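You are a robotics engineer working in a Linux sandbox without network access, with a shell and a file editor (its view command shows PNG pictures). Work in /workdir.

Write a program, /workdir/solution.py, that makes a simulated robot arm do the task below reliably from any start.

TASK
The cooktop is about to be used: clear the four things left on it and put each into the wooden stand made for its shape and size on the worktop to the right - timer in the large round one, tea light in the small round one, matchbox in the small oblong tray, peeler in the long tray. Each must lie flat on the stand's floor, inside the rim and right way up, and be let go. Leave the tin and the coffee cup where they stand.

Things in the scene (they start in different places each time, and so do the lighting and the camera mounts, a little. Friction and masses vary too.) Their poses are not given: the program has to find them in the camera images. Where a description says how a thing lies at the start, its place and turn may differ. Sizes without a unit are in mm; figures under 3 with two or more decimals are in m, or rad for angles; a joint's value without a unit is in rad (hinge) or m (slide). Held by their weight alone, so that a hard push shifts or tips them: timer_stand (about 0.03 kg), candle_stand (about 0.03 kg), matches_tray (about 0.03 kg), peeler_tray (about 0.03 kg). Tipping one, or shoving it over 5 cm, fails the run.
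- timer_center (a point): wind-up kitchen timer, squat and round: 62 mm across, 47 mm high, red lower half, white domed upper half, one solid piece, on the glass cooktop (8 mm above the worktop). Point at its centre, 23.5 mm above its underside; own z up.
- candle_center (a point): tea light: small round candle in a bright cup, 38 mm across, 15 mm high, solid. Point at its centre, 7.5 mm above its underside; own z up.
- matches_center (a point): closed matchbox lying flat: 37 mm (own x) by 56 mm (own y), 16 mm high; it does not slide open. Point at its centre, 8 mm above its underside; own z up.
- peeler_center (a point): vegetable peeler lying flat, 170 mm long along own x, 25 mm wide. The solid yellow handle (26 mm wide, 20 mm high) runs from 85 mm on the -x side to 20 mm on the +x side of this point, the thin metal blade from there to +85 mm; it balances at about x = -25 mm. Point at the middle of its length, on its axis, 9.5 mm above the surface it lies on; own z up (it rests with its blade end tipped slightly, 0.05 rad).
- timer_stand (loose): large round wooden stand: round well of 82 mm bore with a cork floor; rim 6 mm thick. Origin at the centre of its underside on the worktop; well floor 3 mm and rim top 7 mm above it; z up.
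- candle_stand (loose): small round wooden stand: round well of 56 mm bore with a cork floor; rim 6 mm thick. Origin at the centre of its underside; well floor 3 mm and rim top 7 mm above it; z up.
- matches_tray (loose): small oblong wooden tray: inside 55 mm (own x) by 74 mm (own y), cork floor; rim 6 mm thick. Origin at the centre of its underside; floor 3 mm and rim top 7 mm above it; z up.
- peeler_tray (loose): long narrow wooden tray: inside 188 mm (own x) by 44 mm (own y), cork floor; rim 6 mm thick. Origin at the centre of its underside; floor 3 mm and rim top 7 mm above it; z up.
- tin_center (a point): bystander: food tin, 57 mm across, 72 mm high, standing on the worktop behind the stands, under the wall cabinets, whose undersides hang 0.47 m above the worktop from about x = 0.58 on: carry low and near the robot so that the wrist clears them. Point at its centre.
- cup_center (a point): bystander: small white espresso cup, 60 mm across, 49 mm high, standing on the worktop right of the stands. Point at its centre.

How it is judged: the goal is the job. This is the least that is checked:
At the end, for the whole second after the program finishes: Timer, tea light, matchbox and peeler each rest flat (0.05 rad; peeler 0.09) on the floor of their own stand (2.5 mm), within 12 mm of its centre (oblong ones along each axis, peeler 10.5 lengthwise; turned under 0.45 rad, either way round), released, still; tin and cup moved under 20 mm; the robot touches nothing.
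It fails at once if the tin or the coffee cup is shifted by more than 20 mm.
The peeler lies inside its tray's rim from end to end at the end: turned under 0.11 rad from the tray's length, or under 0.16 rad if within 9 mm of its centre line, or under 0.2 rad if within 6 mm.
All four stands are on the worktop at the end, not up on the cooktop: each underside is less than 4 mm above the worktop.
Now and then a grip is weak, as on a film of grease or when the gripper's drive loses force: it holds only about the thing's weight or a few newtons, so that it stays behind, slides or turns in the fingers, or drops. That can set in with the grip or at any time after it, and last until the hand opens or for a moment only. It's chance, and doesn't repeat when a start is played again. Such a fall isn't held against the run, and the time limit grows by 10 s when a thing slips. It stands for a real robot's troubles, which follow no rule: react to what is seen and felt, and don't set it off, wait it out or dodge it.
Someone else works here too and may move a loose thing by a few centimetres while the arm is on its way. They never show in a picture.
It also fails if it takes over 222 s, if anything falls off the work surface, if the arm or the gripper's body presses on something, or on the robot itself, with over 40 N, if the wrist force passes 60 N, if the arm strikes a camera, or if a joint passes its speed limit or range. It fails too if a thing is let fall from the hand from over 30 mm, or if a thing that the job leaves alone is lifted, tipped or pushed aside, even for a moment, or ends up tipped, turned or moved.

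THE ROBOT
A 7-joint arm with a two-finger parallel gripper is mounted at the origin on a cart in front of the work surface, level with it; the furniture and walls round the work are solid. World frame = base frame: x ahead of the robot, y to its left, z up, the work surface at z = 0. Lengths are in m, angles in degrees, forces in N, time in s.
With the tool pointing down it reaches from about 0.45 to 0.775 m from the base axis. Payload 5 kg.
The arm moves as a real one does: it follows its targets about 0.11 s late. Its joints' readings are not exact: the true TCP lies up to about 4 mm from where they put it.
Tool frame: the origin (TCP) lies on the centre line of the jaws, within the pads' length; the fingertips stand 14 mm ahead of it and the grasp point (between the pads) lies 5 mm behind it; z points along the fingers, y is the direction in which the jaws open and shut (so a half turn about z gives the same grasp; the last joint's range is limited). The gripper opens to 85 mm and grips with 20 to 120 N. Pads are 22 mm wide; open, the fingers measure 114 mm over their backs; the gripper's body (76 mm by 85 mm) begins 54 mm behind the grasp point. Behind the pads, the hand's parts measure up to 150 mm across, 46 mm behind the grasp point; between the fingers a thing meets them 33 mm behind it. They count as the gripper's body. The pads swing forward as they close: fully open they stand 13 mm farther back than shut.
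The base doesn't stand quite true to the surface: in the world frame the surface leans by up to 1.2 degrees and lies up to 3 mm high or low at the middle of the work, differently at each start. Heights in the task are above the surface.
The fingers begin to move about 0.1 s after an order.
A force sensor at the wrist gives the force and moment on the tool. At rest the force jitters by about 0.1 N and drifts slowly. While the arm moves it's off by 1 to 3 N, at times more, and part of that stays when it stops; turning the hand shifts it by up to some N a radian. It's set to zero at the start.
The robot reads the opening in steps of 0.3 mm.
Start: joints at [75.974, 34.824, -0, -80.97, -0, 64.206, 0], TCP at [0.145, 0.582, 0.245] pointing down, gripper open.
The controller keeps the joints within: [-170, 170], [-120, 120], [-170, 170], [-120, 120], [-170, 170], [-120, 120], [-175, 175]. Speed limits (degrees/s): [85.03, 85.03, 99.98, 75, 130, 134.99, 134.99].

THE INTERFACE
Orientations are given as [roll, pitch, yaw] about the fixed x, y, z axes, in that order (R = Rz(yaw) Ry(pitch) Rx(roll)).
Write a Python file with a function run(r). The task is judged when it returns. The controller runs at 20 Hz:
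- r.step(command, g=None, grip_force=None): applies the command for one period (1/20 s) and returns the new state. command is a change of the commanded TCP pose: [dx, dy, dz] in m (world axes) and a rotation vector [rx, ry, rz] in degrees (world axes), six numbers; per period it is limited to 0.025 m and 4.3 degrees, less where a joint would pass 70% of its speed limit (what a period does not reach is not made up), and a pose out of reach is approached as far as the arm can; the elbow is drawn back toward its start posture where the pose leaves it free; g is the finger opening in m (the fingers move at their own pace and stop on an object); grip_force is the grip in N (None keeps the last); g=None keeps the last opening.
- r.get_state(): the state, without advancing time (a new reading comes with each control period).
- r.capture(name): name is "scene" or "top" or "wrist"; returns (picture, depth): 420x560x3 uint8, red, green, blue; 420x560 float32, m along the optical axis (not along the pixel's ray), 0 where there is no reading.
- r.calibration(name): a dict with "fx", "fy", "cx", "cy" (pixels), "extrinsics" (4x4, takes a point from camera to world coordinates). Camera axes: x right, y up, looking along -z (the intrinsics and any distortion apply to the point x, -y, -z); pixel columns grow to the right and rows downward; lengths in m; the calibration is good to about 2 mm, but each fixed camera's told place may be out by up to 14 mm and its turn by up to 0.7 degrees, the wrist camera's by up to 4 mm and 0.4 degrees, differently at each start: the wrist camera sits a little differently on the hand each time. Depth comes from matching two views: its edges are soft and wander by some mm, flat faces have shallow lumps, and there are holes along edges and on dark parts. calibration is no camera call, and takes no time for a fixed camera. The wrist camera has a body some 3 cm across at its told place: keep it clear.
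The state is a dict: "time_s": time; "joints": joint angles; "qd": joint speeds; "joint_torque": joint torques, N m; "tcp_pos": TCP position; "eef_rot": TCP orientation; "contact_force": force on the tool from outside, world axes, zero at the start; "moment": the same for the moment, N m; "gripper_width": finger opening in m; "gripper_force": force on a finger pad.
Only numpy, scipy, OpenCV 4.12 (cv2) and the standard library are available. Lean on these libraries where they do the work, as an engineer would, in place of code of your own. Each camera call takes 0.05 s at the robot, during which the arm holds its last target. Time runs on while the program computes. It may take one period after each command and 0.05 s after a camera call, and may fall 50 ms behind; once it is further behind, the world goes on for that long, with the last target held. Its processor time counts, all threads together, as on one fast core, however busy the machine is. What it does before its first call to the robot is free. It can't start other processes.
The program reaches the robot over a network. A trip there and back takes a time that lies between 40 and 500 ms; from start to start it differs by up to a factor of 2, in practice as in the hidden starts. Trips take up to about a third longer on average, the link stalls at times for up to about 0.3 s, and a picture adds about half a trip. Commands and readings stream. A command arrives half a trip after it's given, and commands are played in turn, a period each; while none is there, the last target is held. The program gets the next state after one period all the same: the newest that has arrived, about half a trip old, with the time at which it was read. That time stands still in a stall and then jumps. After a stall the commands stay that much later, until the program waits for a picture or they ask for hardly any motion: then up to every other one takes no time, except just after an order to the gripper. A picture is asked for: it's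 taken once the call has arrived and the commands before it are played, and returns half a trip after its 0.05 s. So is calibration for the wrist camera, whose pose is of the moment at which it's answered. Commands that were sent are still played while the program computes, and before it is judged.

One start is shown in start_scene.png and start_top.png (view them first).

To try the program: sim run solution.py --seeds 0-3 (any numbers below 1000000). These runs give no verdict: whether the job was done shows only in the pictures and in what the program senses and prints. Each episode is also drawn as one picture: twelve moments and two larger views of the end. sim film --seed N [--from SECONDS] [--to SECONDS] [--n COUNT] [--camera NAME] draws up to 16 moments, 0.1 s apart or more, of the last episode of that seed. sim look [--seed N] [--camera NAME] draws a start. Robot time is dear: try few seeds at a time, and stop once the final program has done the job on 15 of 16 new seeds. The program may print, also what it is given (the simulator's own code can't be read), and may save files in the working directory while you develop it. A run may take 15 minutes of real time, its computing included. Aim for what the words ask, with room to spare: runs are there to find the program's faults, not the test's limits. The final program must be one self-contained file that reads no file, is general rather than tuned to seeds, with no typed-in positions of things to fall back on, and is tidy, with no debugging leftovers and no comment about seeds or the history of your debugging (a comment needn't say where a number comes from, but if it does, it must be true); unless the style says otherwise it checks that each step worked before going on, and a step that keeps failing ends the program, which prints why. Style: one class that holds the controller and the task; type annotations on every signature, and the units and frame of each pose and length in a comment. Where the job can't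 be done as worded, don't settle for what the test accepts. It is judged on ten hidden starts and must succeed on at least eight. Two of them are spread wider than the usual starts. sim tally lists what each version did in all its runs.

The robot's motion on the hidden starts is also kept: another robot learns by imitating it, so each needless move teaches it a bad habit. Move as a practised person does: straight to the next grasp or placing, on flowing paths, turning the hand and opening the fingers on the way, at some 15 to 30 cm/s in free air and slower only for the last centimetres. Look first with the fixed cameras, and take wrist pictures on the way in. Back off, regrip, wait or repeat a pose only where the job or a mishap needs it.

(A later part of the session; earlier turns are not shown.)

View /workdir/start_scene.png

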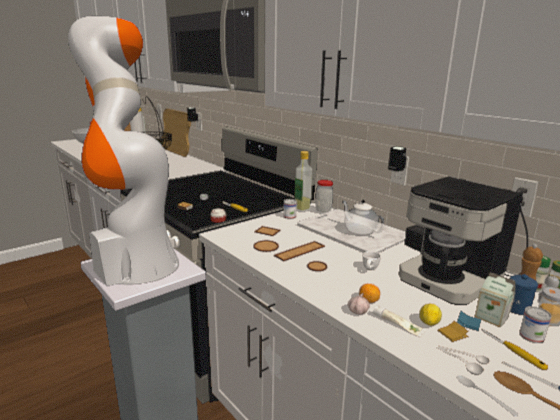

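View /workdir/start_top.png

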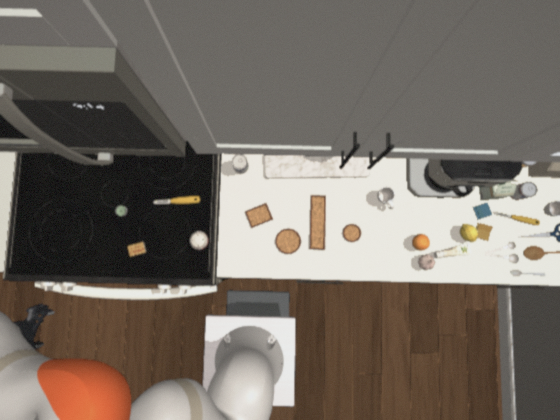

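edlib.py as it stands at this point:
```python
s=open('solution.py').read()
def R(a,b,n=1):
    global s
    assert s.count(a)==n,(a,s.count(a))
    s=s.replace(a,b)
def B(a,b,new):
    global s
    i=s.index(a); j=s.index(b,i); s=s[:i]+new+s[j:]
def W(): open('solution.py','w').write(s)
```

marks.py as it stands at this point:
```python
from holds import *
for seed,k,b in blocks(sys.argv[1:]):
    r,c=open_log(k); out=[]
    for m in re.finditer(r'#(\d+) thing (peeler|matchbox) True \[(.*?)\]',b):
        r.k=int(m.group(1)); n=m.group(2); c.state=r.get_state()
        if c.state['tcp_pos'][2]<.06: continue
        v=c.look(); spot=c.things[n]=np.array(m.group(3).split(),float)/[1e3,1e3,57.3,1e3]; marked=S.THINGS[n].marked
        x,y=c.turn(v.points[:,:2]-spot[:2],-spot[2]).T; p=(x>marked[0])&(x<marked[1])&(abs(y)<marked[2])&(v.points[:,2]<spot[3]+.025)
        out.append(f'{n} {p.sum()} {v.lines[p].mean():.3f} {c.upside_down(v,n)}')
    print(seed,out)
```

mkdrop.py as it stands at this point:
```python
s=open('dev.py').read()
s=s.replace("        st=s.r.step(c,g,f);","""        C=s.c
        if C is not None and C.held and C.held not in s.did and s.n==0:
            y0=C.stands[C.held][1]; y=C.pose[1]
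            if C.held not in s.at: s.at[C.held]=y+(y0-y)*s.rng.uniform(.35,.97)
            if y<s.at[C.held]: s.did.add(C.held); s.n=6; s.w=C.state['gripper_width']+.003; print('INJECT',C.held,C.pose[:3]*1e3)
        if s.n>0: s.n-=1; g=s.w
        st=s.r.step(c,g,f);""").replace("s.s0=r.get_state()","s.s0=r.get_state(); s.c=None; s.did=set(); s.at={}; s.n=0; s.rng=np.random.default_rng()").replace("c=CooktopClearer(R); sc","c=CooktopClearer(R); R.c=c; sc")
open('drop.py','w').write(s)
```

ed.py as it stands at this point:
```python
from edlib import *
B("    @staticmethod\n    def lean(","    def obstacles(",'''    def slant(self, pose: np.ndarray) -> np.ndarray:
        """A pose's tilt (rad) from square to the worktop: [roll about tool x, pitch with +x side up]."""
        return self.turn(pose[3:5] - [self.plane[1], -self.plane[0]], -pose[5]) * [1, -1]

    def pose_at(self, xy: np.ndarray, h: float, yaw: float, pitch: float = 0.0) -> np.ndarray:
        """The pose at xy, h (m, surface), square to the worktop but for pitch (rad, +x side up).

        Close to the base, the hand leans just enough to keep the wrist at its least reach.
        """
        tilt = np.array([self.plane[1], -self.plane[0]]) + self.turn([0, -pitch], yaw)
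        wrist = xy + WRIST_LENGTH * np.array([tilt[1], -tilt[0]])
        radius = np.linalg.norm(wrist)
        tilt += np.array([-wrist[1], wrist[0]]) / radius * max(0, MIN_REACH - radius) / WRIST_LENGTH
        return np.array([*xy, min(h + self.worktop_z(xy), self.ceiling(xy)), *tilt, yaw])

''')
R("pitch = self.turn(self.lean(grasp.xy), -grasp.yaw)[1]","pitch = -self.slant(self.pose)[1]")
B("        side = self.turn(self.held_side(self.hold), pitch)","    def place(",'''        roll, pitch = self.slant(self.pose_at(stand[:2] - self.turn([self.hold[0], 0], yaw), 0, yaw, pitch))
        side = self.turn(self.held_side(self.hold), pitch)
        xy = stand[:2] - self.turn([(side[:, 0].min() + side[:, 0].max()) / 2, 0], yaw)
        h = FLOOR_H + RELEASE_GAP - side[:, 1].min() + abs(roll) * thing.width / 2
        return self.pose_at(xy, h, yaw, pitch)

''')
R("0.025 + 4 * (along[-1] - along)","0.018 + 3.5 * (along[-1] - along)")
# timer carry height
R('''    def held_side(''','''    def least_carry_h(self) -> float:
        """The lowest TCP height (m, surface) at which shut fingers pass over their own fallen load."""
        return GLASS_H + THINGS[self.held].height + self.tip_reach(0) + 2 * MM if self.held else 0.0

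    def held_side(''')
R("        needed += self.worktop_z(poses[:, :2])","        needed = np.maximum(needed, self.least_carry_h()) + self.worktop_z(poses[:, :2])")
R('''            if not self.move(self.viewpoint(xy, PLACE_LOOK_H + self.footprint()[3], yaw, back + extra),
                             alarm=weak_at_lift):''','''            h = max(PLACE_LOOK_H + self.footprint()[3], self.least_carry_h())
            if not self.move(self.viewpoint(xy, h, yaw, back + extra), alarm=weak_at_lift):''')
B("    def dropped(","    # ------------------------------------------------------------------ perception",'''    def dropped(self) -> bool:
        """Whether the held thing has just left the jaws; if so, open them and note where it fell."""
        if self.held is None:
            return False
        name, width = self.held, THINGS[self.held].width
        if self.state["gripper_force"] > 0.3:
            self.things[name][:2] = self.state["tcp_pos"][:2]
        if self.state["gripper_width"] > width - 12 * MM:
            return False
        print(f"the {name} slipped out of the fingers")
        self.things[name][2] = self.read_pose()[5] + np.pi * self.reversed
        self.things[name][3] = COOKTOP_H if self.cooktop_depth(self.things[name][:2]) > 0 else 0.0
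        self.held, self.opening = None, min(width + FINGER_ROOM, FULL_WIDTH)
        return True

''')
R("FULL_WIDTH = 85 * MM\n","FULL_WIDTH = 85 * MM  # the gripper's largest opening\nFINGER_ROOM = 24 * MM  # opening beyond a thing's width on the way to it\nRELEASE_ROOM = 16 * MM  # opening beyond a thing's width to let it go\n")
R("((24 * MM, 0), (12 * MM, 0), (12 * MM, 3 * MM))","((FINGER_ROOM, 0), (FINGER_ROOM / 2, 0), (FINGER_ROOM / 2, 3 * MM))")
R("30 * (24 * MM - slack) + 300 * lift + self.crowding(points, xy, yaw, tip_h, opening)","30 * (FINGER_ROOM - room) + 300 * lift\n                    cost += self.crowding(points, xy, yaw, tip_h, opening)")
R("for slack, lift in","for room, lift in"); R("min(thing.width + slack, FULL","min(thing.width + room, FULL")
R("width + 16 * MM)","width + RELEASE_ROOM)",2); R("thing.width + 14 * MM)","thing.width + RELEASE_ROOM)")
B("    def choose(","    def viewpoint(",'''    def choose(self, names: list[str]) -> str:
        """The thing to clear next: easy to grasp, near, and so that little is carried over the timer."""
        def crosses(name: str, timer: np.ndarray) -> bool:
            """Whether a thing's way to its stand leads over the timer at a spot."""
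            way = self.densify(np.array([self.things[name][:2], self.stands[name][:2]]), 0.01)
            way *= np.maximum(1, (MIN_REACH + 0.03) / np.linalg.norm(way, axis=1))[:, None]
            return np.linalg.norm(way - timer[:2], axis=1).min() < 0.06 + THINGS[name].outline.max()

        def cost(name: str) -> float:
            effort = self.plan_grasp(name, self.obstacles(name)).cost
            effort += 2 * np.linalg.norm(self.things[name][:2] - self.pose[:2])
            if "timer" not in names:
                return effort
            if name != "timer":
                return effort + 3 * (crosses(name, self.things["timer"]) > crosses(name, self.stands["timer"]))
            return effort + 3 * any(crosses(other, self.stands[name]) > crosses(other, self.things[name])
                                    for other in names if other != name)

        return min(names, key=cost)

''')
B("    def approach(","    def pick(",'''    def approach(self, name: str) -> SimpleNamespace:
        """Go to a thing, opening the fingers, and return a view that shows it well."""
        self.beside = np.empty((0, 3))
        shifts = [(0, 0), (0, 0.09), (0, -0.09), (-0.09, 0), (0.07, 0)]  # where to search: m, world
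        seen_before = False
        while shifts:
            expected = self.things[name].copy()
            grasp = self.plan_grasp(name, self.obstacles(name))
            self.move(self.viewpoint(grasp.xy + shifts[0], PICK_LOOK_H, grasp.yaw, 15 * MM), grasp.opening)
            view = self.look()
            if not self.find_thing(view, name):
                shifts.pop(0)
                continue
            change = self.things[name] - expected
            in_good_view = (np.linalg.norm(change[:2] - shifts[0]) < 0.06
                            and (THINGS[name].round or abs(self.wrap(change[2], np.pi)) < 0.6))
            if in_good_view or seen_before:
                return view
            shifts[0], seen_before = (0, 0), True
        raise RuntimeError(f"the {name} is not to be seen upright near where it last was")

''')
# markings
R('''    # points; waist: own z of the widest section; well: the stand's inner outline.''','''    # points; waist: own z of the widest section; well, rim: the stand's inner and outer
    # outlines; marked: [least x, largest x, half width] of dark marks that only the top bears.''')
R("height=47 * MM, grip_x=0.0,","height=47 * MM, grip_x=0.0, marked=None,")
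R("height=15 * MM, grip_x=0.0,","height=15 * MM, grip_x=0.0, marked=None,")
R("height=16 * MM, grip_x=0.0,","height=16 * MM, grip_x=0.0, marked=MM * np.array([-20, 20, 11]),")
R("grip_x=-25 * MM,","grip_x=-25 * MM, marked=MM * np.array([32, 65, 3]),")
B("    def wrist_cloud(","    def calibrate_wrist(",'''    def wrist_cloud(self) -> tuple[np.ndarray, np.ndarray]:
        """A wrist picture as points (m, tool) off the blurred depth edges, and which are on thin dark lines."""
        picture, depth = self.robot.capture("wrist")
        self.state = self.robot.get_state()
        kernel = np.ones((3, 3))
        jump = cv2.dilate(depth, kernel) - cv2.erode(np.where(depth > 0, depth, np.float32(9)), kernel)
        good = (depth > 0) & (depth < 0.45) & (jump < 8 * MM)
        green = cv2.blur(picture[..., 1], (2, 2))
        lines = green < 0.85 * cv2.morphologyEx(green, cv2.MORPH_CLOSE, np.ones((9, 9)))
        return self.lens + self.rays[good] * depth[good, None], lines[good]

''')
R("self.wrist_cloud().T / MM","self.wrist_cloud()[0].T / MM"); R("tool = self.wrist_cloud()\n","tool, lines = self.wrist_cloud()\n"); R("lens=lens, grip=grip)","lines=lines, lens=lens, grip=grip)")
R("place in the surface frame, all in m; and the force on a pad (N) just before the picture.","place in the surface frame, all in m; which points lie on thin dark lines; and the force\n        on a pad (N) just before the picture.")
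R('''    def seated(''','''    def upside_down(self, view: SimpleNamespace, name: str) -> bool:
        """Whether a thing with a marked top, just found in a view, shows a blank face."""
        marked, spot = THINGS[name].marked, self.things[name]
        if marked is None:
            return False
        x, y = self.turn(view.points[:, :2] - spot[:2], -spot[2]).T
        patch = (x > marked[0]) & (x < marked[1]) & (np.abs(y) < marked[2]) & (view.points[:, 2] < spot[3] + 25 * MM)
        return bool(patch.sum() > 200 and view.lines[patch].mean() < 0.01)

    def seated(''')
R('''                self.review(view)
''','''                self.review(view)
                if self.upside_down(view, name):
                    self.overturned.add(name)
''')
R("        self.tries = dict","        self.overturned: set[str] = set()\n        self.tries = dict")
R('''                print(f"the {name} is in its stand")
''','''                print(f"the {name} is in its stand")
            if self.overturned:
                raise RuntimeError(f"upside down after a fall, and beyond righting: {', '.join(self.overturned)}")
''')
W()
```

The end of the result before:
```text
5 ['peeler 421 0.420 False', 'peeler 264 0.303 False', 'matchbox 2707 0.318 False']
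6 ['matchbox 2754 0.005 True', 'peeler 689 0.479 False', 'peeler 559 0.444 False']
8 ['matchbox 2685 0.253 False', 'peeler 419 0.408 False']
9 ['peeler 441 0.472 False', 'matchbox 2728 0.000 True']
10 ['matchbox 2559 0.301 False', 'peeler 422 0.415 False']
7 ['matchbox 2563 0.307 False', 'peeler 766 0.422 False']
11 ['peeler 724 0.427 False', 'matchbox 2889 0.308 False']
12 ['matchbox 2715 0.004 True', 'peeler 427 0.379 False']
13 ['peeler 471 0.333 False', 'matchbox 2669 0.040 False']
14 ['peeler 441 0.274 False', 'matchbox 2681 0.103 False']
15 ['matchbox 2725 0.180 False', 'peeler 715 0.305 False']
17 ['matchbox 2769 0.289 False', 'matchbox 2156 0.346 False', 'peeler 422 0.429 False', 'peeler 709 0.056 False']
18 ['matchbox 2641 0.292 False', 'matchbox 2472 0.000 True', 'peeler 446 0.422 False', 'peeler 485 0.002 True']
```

```bash
cd /workdir; cat > ed.py <<'E'
from edlib import *
R("        lines = green < 0.85 * cv2.morphologyEx(green, cv2.MORPH_CLOSE, np.ones((9, 9)))\n","        blank = (green > 0.85 * cv2.morphologyEx(green, cv2.MORPH_CLOSE, np.ones((9, 9)))) & (green < 250)\n")
R("lines[good]","blank[good]"); R("and which are on thin dark lines","and which bear no mark or glare")
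R("tool, lines =","tool, blank ="); R("lines=lines","blank=blank"); R("which points lie on thin dark lines","which points bear no mark or glare"); R("view.lines[patch].mean() < 0.01","view.blank[patch].mean() > 0.99")
R('''                if self.upside_down(view, name):
                    self.overturned.add(name)
''','''                self.overturned[name] = self.upside_down(view, name)
''')
R("self.overturned: set[str] = set()","self.overturned = dict.fromkeys(THINGS, False)")
R('''            if self.overturned:
                raise RuntimeError(f"upside down after a fall, and beyond righting: {', '.join(self.overturned)}")
''','''            for name in filter(self.overturned.get, THINGS):
                print(f"not done: the {name} turned upside down as it fell, and I cannot right it")
''')
W()
E
python3 ed.py; sed -i 's/v.lines/v.blank/' marks.py; python3 marks.py log1 log2 log4 | grep True; python3 mk.py; python3 mkdrop.py; sim run drop.py --seeds 18-20 > log5; grep -v "is in its" log5
```

```text
18 ['matchbox 2641 0.705 False', 'matchbox 2472 1.000 True', 'peeler 446 0.054 False', 'peeler 485 0.998 True']
seed 18: ran (55.43 s, 5.14 s of it while the program computed)
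  peaks (forces smoothed over 0.04 s; joint_speed as a share of its limit): {'wrist_N': 7.85, 'joint_speed': 0.5}; upsets: ['timer was moved 35 mm at 2.6 s']
  printed:
      4.4 #2 thing tea light True [572.6 208.6 135.3   8.2] [(0.95, 0.4)]
      6.0 #2 pick True [572.6 208.6  33.6  31.6] [  0.  -18.6   0. ]
    INJECT tea light [488.1   6.8  62.7]
    the tea light slipped out of the fingers
    the tea light is not in its stand yet
      9.5 #4 thing tea light True [482.4 -17.8   4.9  -0.1] [(0.91, 0.39)]
     12.2 #4 pick True [482.4 -17.8 -78.6  21.2] [  0.  -18.6   0. ]
    the tea light slipped out of the fingers
    the tea light is not in its stand yet
     14.0 #5 thing tea light True [482.4 -15.8 -81.4  -0.1] [(0.92, 0.41)]
     15.8 #5 pick True [482.4 -15.8 -82.1  21.6] [  0.  -18.6   0. ]
     17.8 #6 stand tea light True [477.1 -80.7  44.3   0. ] [(0.53, 0.69)]
     17.8 #6 hold [  0.  -19.6   0. ] w 36.2 f 20.0
     20.0 #7 stand tea light True [477.1 -80.7  44.3   0. ] [(0.55, 0.62)]
     20.0 #7 thing tea light True [478.1 -81.7 -91.8   3. ] [(0.95, 0.32)]
     20.0 #7 SEATED tea light True [   1.    -1.  -136.1    3. ]
     22.2 #8 thing matchbox True [428.4 190.6 162.2   8.1] [(0.94, 0.23)]
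     23.9 #8 pick True [428.4 190.6 -17.8  28.5] [  0.  -18.8   0. ]
    INJECT matchbox [ 536.7 -243.3   63.4]
    the matchbox slipped out of the fingers
    the matchbox is not in its stand yet
     28.0 #10 thing matchbox True [ 544.9 -266.   -75.6    5.2] [(0.4, 0.25), (0.85, 0.17), (0.94, 0.24), (0.4, 0.03)]
     29.8 #11 thing matchbox True [ 545.9 -267.   -75.6    5.3] [(0.9, 0.23)]
     29.8 #11 stand matchbox True [ 548.1 -287.3  102.5    0. ] [(0.52, 0.43)]
     29.8 #11 SEATED matchbox False [  -2.2   20.3 -178.     5.3]
     31.6 #11 pick True [ 545.9 -267.   -75.6   27. ] [  0.  -18.8   0. ]
     32.7 #12 stand matchbox True [ 547.1 -286.3  102.5    0. ] [(0.47, 0.38)]
    the matchbox has moved in the fingers
     32.7 #12 hold [ -2.2 -18.9  -5.4] w 37.9 f 20.9
     34.4 #13 stand matchbox True [ 548.1 -287.3  102.5    0. ] [(0.51, 0.57)]
     34.4 #13 thing matchbox True [ 547.1 -286.3  -75.6    2.8] [(0.96, 0.28)]
     34.4 #13 SEATED matchbox True [  -1.     1.  -178.     2.8]
     38.1 #14 thing peeler True [363.1 281.  264.9   7.9] [(0.85, 0.06)]
     39.8 #14 pick True [365.3 305.9  84.9  28.4] [-25.  -19.8   0. ]
    INJECT peeler [443.3 -75.8  61.1]
    the peeler slipped out of the fingers
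    the peeler is not in its stand yet
     44.2 #16 thing peeler False [444.3 -70.2 175.1   0. ] [(-0.14, 0.04), (0.28, 0.01), (0.24, 0.02), (0.0, 0.0)]
     46.2 #17 thing peeler False [444.3 -70.2 175.1   0. ] [(-0.03, 0.0), (0.18, 0.01), (0.28, 0.03), (0.06, 0.0)]
     48.5 #18 thing peeler False [444.3 -70.2 175.1   0. ] [(-0.12, 0.01), (0.09, 0.02), (0.05, 0.02), (0.01, 0.0)]
     50.5 #19 thing peeler False [444.3 -70.2 175.1   0. ] [(-0.22, 0.02), (0.27, 0.01), (0.22, 0.02), (0.01, 0.0)]
     52.7 #20 thing peeler False [444.3 -70.2 175.1   0. ] [(0.0, 0.0), (0.06, 0.01), (0.05, 0.01), (0.02, 0.01)]
    stopped: the peeler is not to be seen upright near where it last was
    log 83492
seed 19: ran (67.97 s, 1.83 s of it while the program computed)
  peaks (forces smoothed over 0.04 s; joint_speed as a share of its limit): {'wrist_N': 12.91, 'joint_speed': 0.5}
  printed:
      4.3 #2 thing tea light True [500.2 445.1   1.7   8.3] [(0.93, 0.4)]
      6.1 #2 pick True [500.2 445.1  40.4  32.5] [  0.  -18.6   0. ]
    INJECT tea light [497.2  -3.6  62.9]
    the tea light slipped out of the fingers
    the tea light is not in its stand yet
     11.7 #4 thing tea light True [497.5 -42.8 -21.9   0.1] [(0.95, 0.43)]
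     14.3 #4 pick True [497.5 -42.8 -81.2  19.3] [  0.  -18.6   0. ]
     16.3 #5 stand tea light True [ 499.1 -200.4   62.3    0. ] [(0.58, 0.69)]
     16.3 #5 hold [  0.  -18.6   0. ] w 35.6 f 20.0
     18.3 #6 stand tea light True [ 499.1 -200.4   62.3    0. ] [(0.57, 0.67)]
     18.3 #6 thing tea light True [ 499.1 -200.4 -100.2    2.9] [(0.94, 0.37)]
     18.3 #6 SEATED tea light True [   0.     0.  -162.4    2.9]
     21.2 #7 thing timer True [390.5 212.1  90.5   8.3] [(0.82, 0.07)]
     23.1 #7 pick True [390.5 212.1  -4.2  23.8] [  0.  -14.2   0. ]
    INJECT timer [433.1 -98.2  71.6]
    the timer slipped out of the fingers
    the timer is not in its stand yet
     28.1 #8 thing timer True [ 422.7 -120.1  -59.     5.6] [(0.78, 0.1)]
     30.0 #8 pick True [ 422.7 -120.1  -50.7   18.7] [  0.  -14.2   0. ]
     32.2 #9 stand timer True [ 386.1 -330.9   43.6    0. ] [(0.46, 0.51)]
     32.2 #9 hold [  0.  -14.2   0. ] w 61.4 f 22.1
     34.3 #10 stand timer True [ 386.1 -329.9   43.6    0. ] [(0.37, 0.47)]
     34.3 #10 thing timer True [ 385.1 -332.9  -77.5    3.1] [(0.73, 0.07)]
     34.3 #10 SEATED timer True [  -1.    -3.  -121.1    3.1]
     38.7 #11 thing matchbox True [413.7 396.9 105.3   8.1] [(0.93, 0.27)]
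     40.5 #11 pick True [413.7 396.9 105.3  30.3] [  0.  -18.8   0. ]
    INJECT matchbox [470.8 135.9  65.9]
    the matchbox slipped out of the fingers
    the matchbox is not in its stand yet
     44.9 #13 thing matchbox True [479.7  99.1 -76.1   4.1] [(0.53, 0.02), (0.36, 0.0), (0.9, 0.24), (0.53, 0.02)]
     47.1 #13 pick True [479.7  99.1 103.9  24.3] [  0.  -18.8   0. ]
     48.8 #14 stand matchbox True [491.3  28.3 101.9   0. ] [(0.44, 0.37)]
    the matchbox has moved in the fingers
     48.8 #14 hold [ -0.2 -18.8   8.2] w 37.9 f 21.2
     50.8 #15 stand matchbox True [491.3  29.3 101.9   0. ] [(0.47, 0.51)]
     50.8 #15 thing matchbox True [491.3  29.3 280.9   2.8] [(0.94, 0.26)]
     50.8 #15 SEATED matchbox True [  0.    0.  179.    2.8]
     53.0 #16 thing peeler True [453.8 233.2 119.1   8.2] [(0.86, 0.05)]
     54.9 #16 pick True [465.9 211.3 119.1  30.4] [ 25.  -19.8   0. ]
    INJECT peeler [454.3 -10.2  59.3]
    the peeler slipped out of the fingers
    the peeler is not in its stand yet
     59.1 #18 thing peeler True [479.2 -41.3  15.4  -0.2] [(0.77, 0.02)]
     59.1 #18 thing matchbox True [490.3  30.3 280.9   2.8] [(0.93, 0.26)]
     59.1 #18 stand matchbox True [491.3  29.3 101.9   0. ] [(0.66, 0.67)]
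     59.1 #18 SEATED matchbox True [ -1.    1.  179.    2.8]
     61.2 #18 pick True [455.1 -47.9  15.4  19.8] [ 25.  -19.8   0. ]
     62.8 #19 stand peeler True [ 432.4 -113.6    9.4    0. ] [(0.28, 0.1)]
     62.8 #19 hold [ 25.  -19.8   0. ] w 24.4 f 20.7
     64.9 #20 stand peeler False [ 432.4 -113.6    9.4    0. ] [(0.34, 0.0)]
     64.9 #20 thing peeler True [ 431.4 -113.6    9.4    2.8] [(0.76, 0.02)]
     64.9 #20 SEATED peeler True [-1.   0.   0.   2.8]
    log 78028
seed 20: ran (68.4 s, 4.0 s of it while the program computed)
  peaks (forces smoothed over 0.04 s; joint_speed as a share of its limit): {'wrist_N': 9.58, 'joint_speed': 0.54}; upsets: ['timer was moved 26 mm at 2.4 s']
  printed:
      3.7 #2 thing timer True [461.  390.   44.8   8.3] [(0.83, 0.09)]
      5.4 #2 pick True [461.  390.   38.8  17.6] [ -0.  -14.2  -0. ]
    INJECT timer [ 430.2 -304.5   76.8]
    the timer slipped out of the fingers
    the timer is not in its stand yet
     11.0 #4 thing timer True [ 425.8 -333.2  -45.6    0. ] [(0.85, 0.1)]
     12.9 #4 pick True [ 425.8 -333.2  -55.3   18.3] [  0.  -14.2   0. ]
     14.8 #5 stand timer True [ 436.6 -419.7  133.3    0. ] [(0.47, 0.49)]
     14.8 #5 hold [  0.  -14.2   0. ] w 60.8 f 22.0
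     17.2 #6 stand timer True [ 436.6 -419.7  133.3    0. ] [(0.36, 0.5)]
     17.2 #6 thing timer True [ 437.6 -417.7   44.6    3. ] [(0.72, 0.09)]
     17.2 #6 SEATED timer True [  1.    2.  -88.7   3. ]
     20.9 #7 thing tea light True [618.7 229.8  90.2   8.2] [(0.96, 0.42)]
     22.5 #7 pick True [618.7 229.8 110.2  25.8] [ -0.  -18.6  -0. ]
    INJECT tea light [ 565.8 -132.7   90.7]
    the tea light slipped out of the fingers
    the tea light is not in its stand yet
     27.3 #8 thing tea light True [ 510.3 -144.7   68.4    0. ] [(0.64, 0.28)]
     28.5 #9 thing tea light True [ 508.3 -147.7   68.4   -0.1] [(0.89, 0.45)]
     30.7 #9 pick True [ 508.3 -147.7  138.5   21.1] [ -0.  -18.6  -0. ]
     32.9 #10 stand tea light True [ 555.1 -371.7   43.3    0. ] [(0.47, 0.61)]
     32.9 #10 hold [ -0.  -18.6  -0. ] w 36.4 f 20.0
     34.5 #11 stand tea light True [ 555.1 -370.7   43.3    0. ] [(0.48, 0.57)]
     34.5 #11 thing tea light True [ 556.1 -372.7  121.     3. ] [(0.93, 0.3)]
     34.5 #11 SEATED tea light True [ 1.  -2.  77.7  3. ]
     37.8 #12 thing peeler True [477.  230.3 106.1   8.1] [(0.84, 0.04)]
     39.5 #12 pick True [483.9 206.2 106.1  25.4] [ 25.  -19.8  -0. ]
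    INJECT peeler [464.    7.6  59.9]
    the peeler slipped out of the fingers
    the peeler is not in its stand yet
     43.4 #14 thing peeler True [489.8  -1.3  25.6  -0.3] [(0.8, 0.03)]
     45.2 #14 pick True [467.3 -12.1  25.6  19.9] [ 25.  -19.8   0. ]
     46.6 #15 stand peeler True [444.4 -82.7   2.6   0. ] [(0.29, 0.09)]
     46.6 #15 hold [ 25.  -19.8   0. ] w 24.4 f 20.5
     48.4 #16 stand peeler False [444.4 -82.7   2.6   0. ] [(0.36, 0.01)]
     48.4 #16 thing peeler True [442.4 -82.7   2.6   2.8] [(0.76, 0.02)]
     48.4 #16 SEATED peeler True [-2.   0.  -0.   2.8]
     51.4 #17 thing matchbox True [363.4 372.7  41.9   8. ] [(0.94, 0.27)]
     53.0 #17 pick True [363.4 372.7  41.9  20.9] [  0.  -18.8   0. ]
    INJECT matchbox [476.7 -39.6  60.9]
    the matchbox slipped out of the fingers
    the matchbox is not in its stand yet
     57.8 #19 thing matchbox False [475.3 -33.6  56.7   0. ] [(-0.04, 0.05), (0.37, 0.08), (0.0, 0.0), (0.0, 0.0)]
     59.7 #20 thing matchbox False [475.3 -33.6  56.7   0. ] [(0.0, 0.0), (0.0, 0.0), (0.0, 0.0), (0.0, 0.0)]
     61.8 #21 thing matchbox False [475.3 -33.6  56.7   0. ] [(0.0, 0.0), (0.36, 0.08), (0.0, 0.0), (0.0, 0.0)]
     63.7 #22 thing matchbox False [475.3 -33.6  56.7   0. ] [(-0.02, 0.03), (0.37, 0.08), (0.0, 0.0), (0.0, 0.0)]
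     65.8 #23 thing matchbox False [475.3 -33.6  56.7   0. ] [(0.0, 0.0), (0.36, 0.08), (0.0, 0.0), (0.0, 0.0)]
    stopped: the matchbox is not to be seen upright near where it last was
    log 82104
seed 18 drawn, picture: /workdir/pics/film_29_18.png
seed 19 drawn, picture: /workdir/pics/film_29_19.png
seed 20 drawn, picture: /workdir/pics/film_29_20.png
3 run
```

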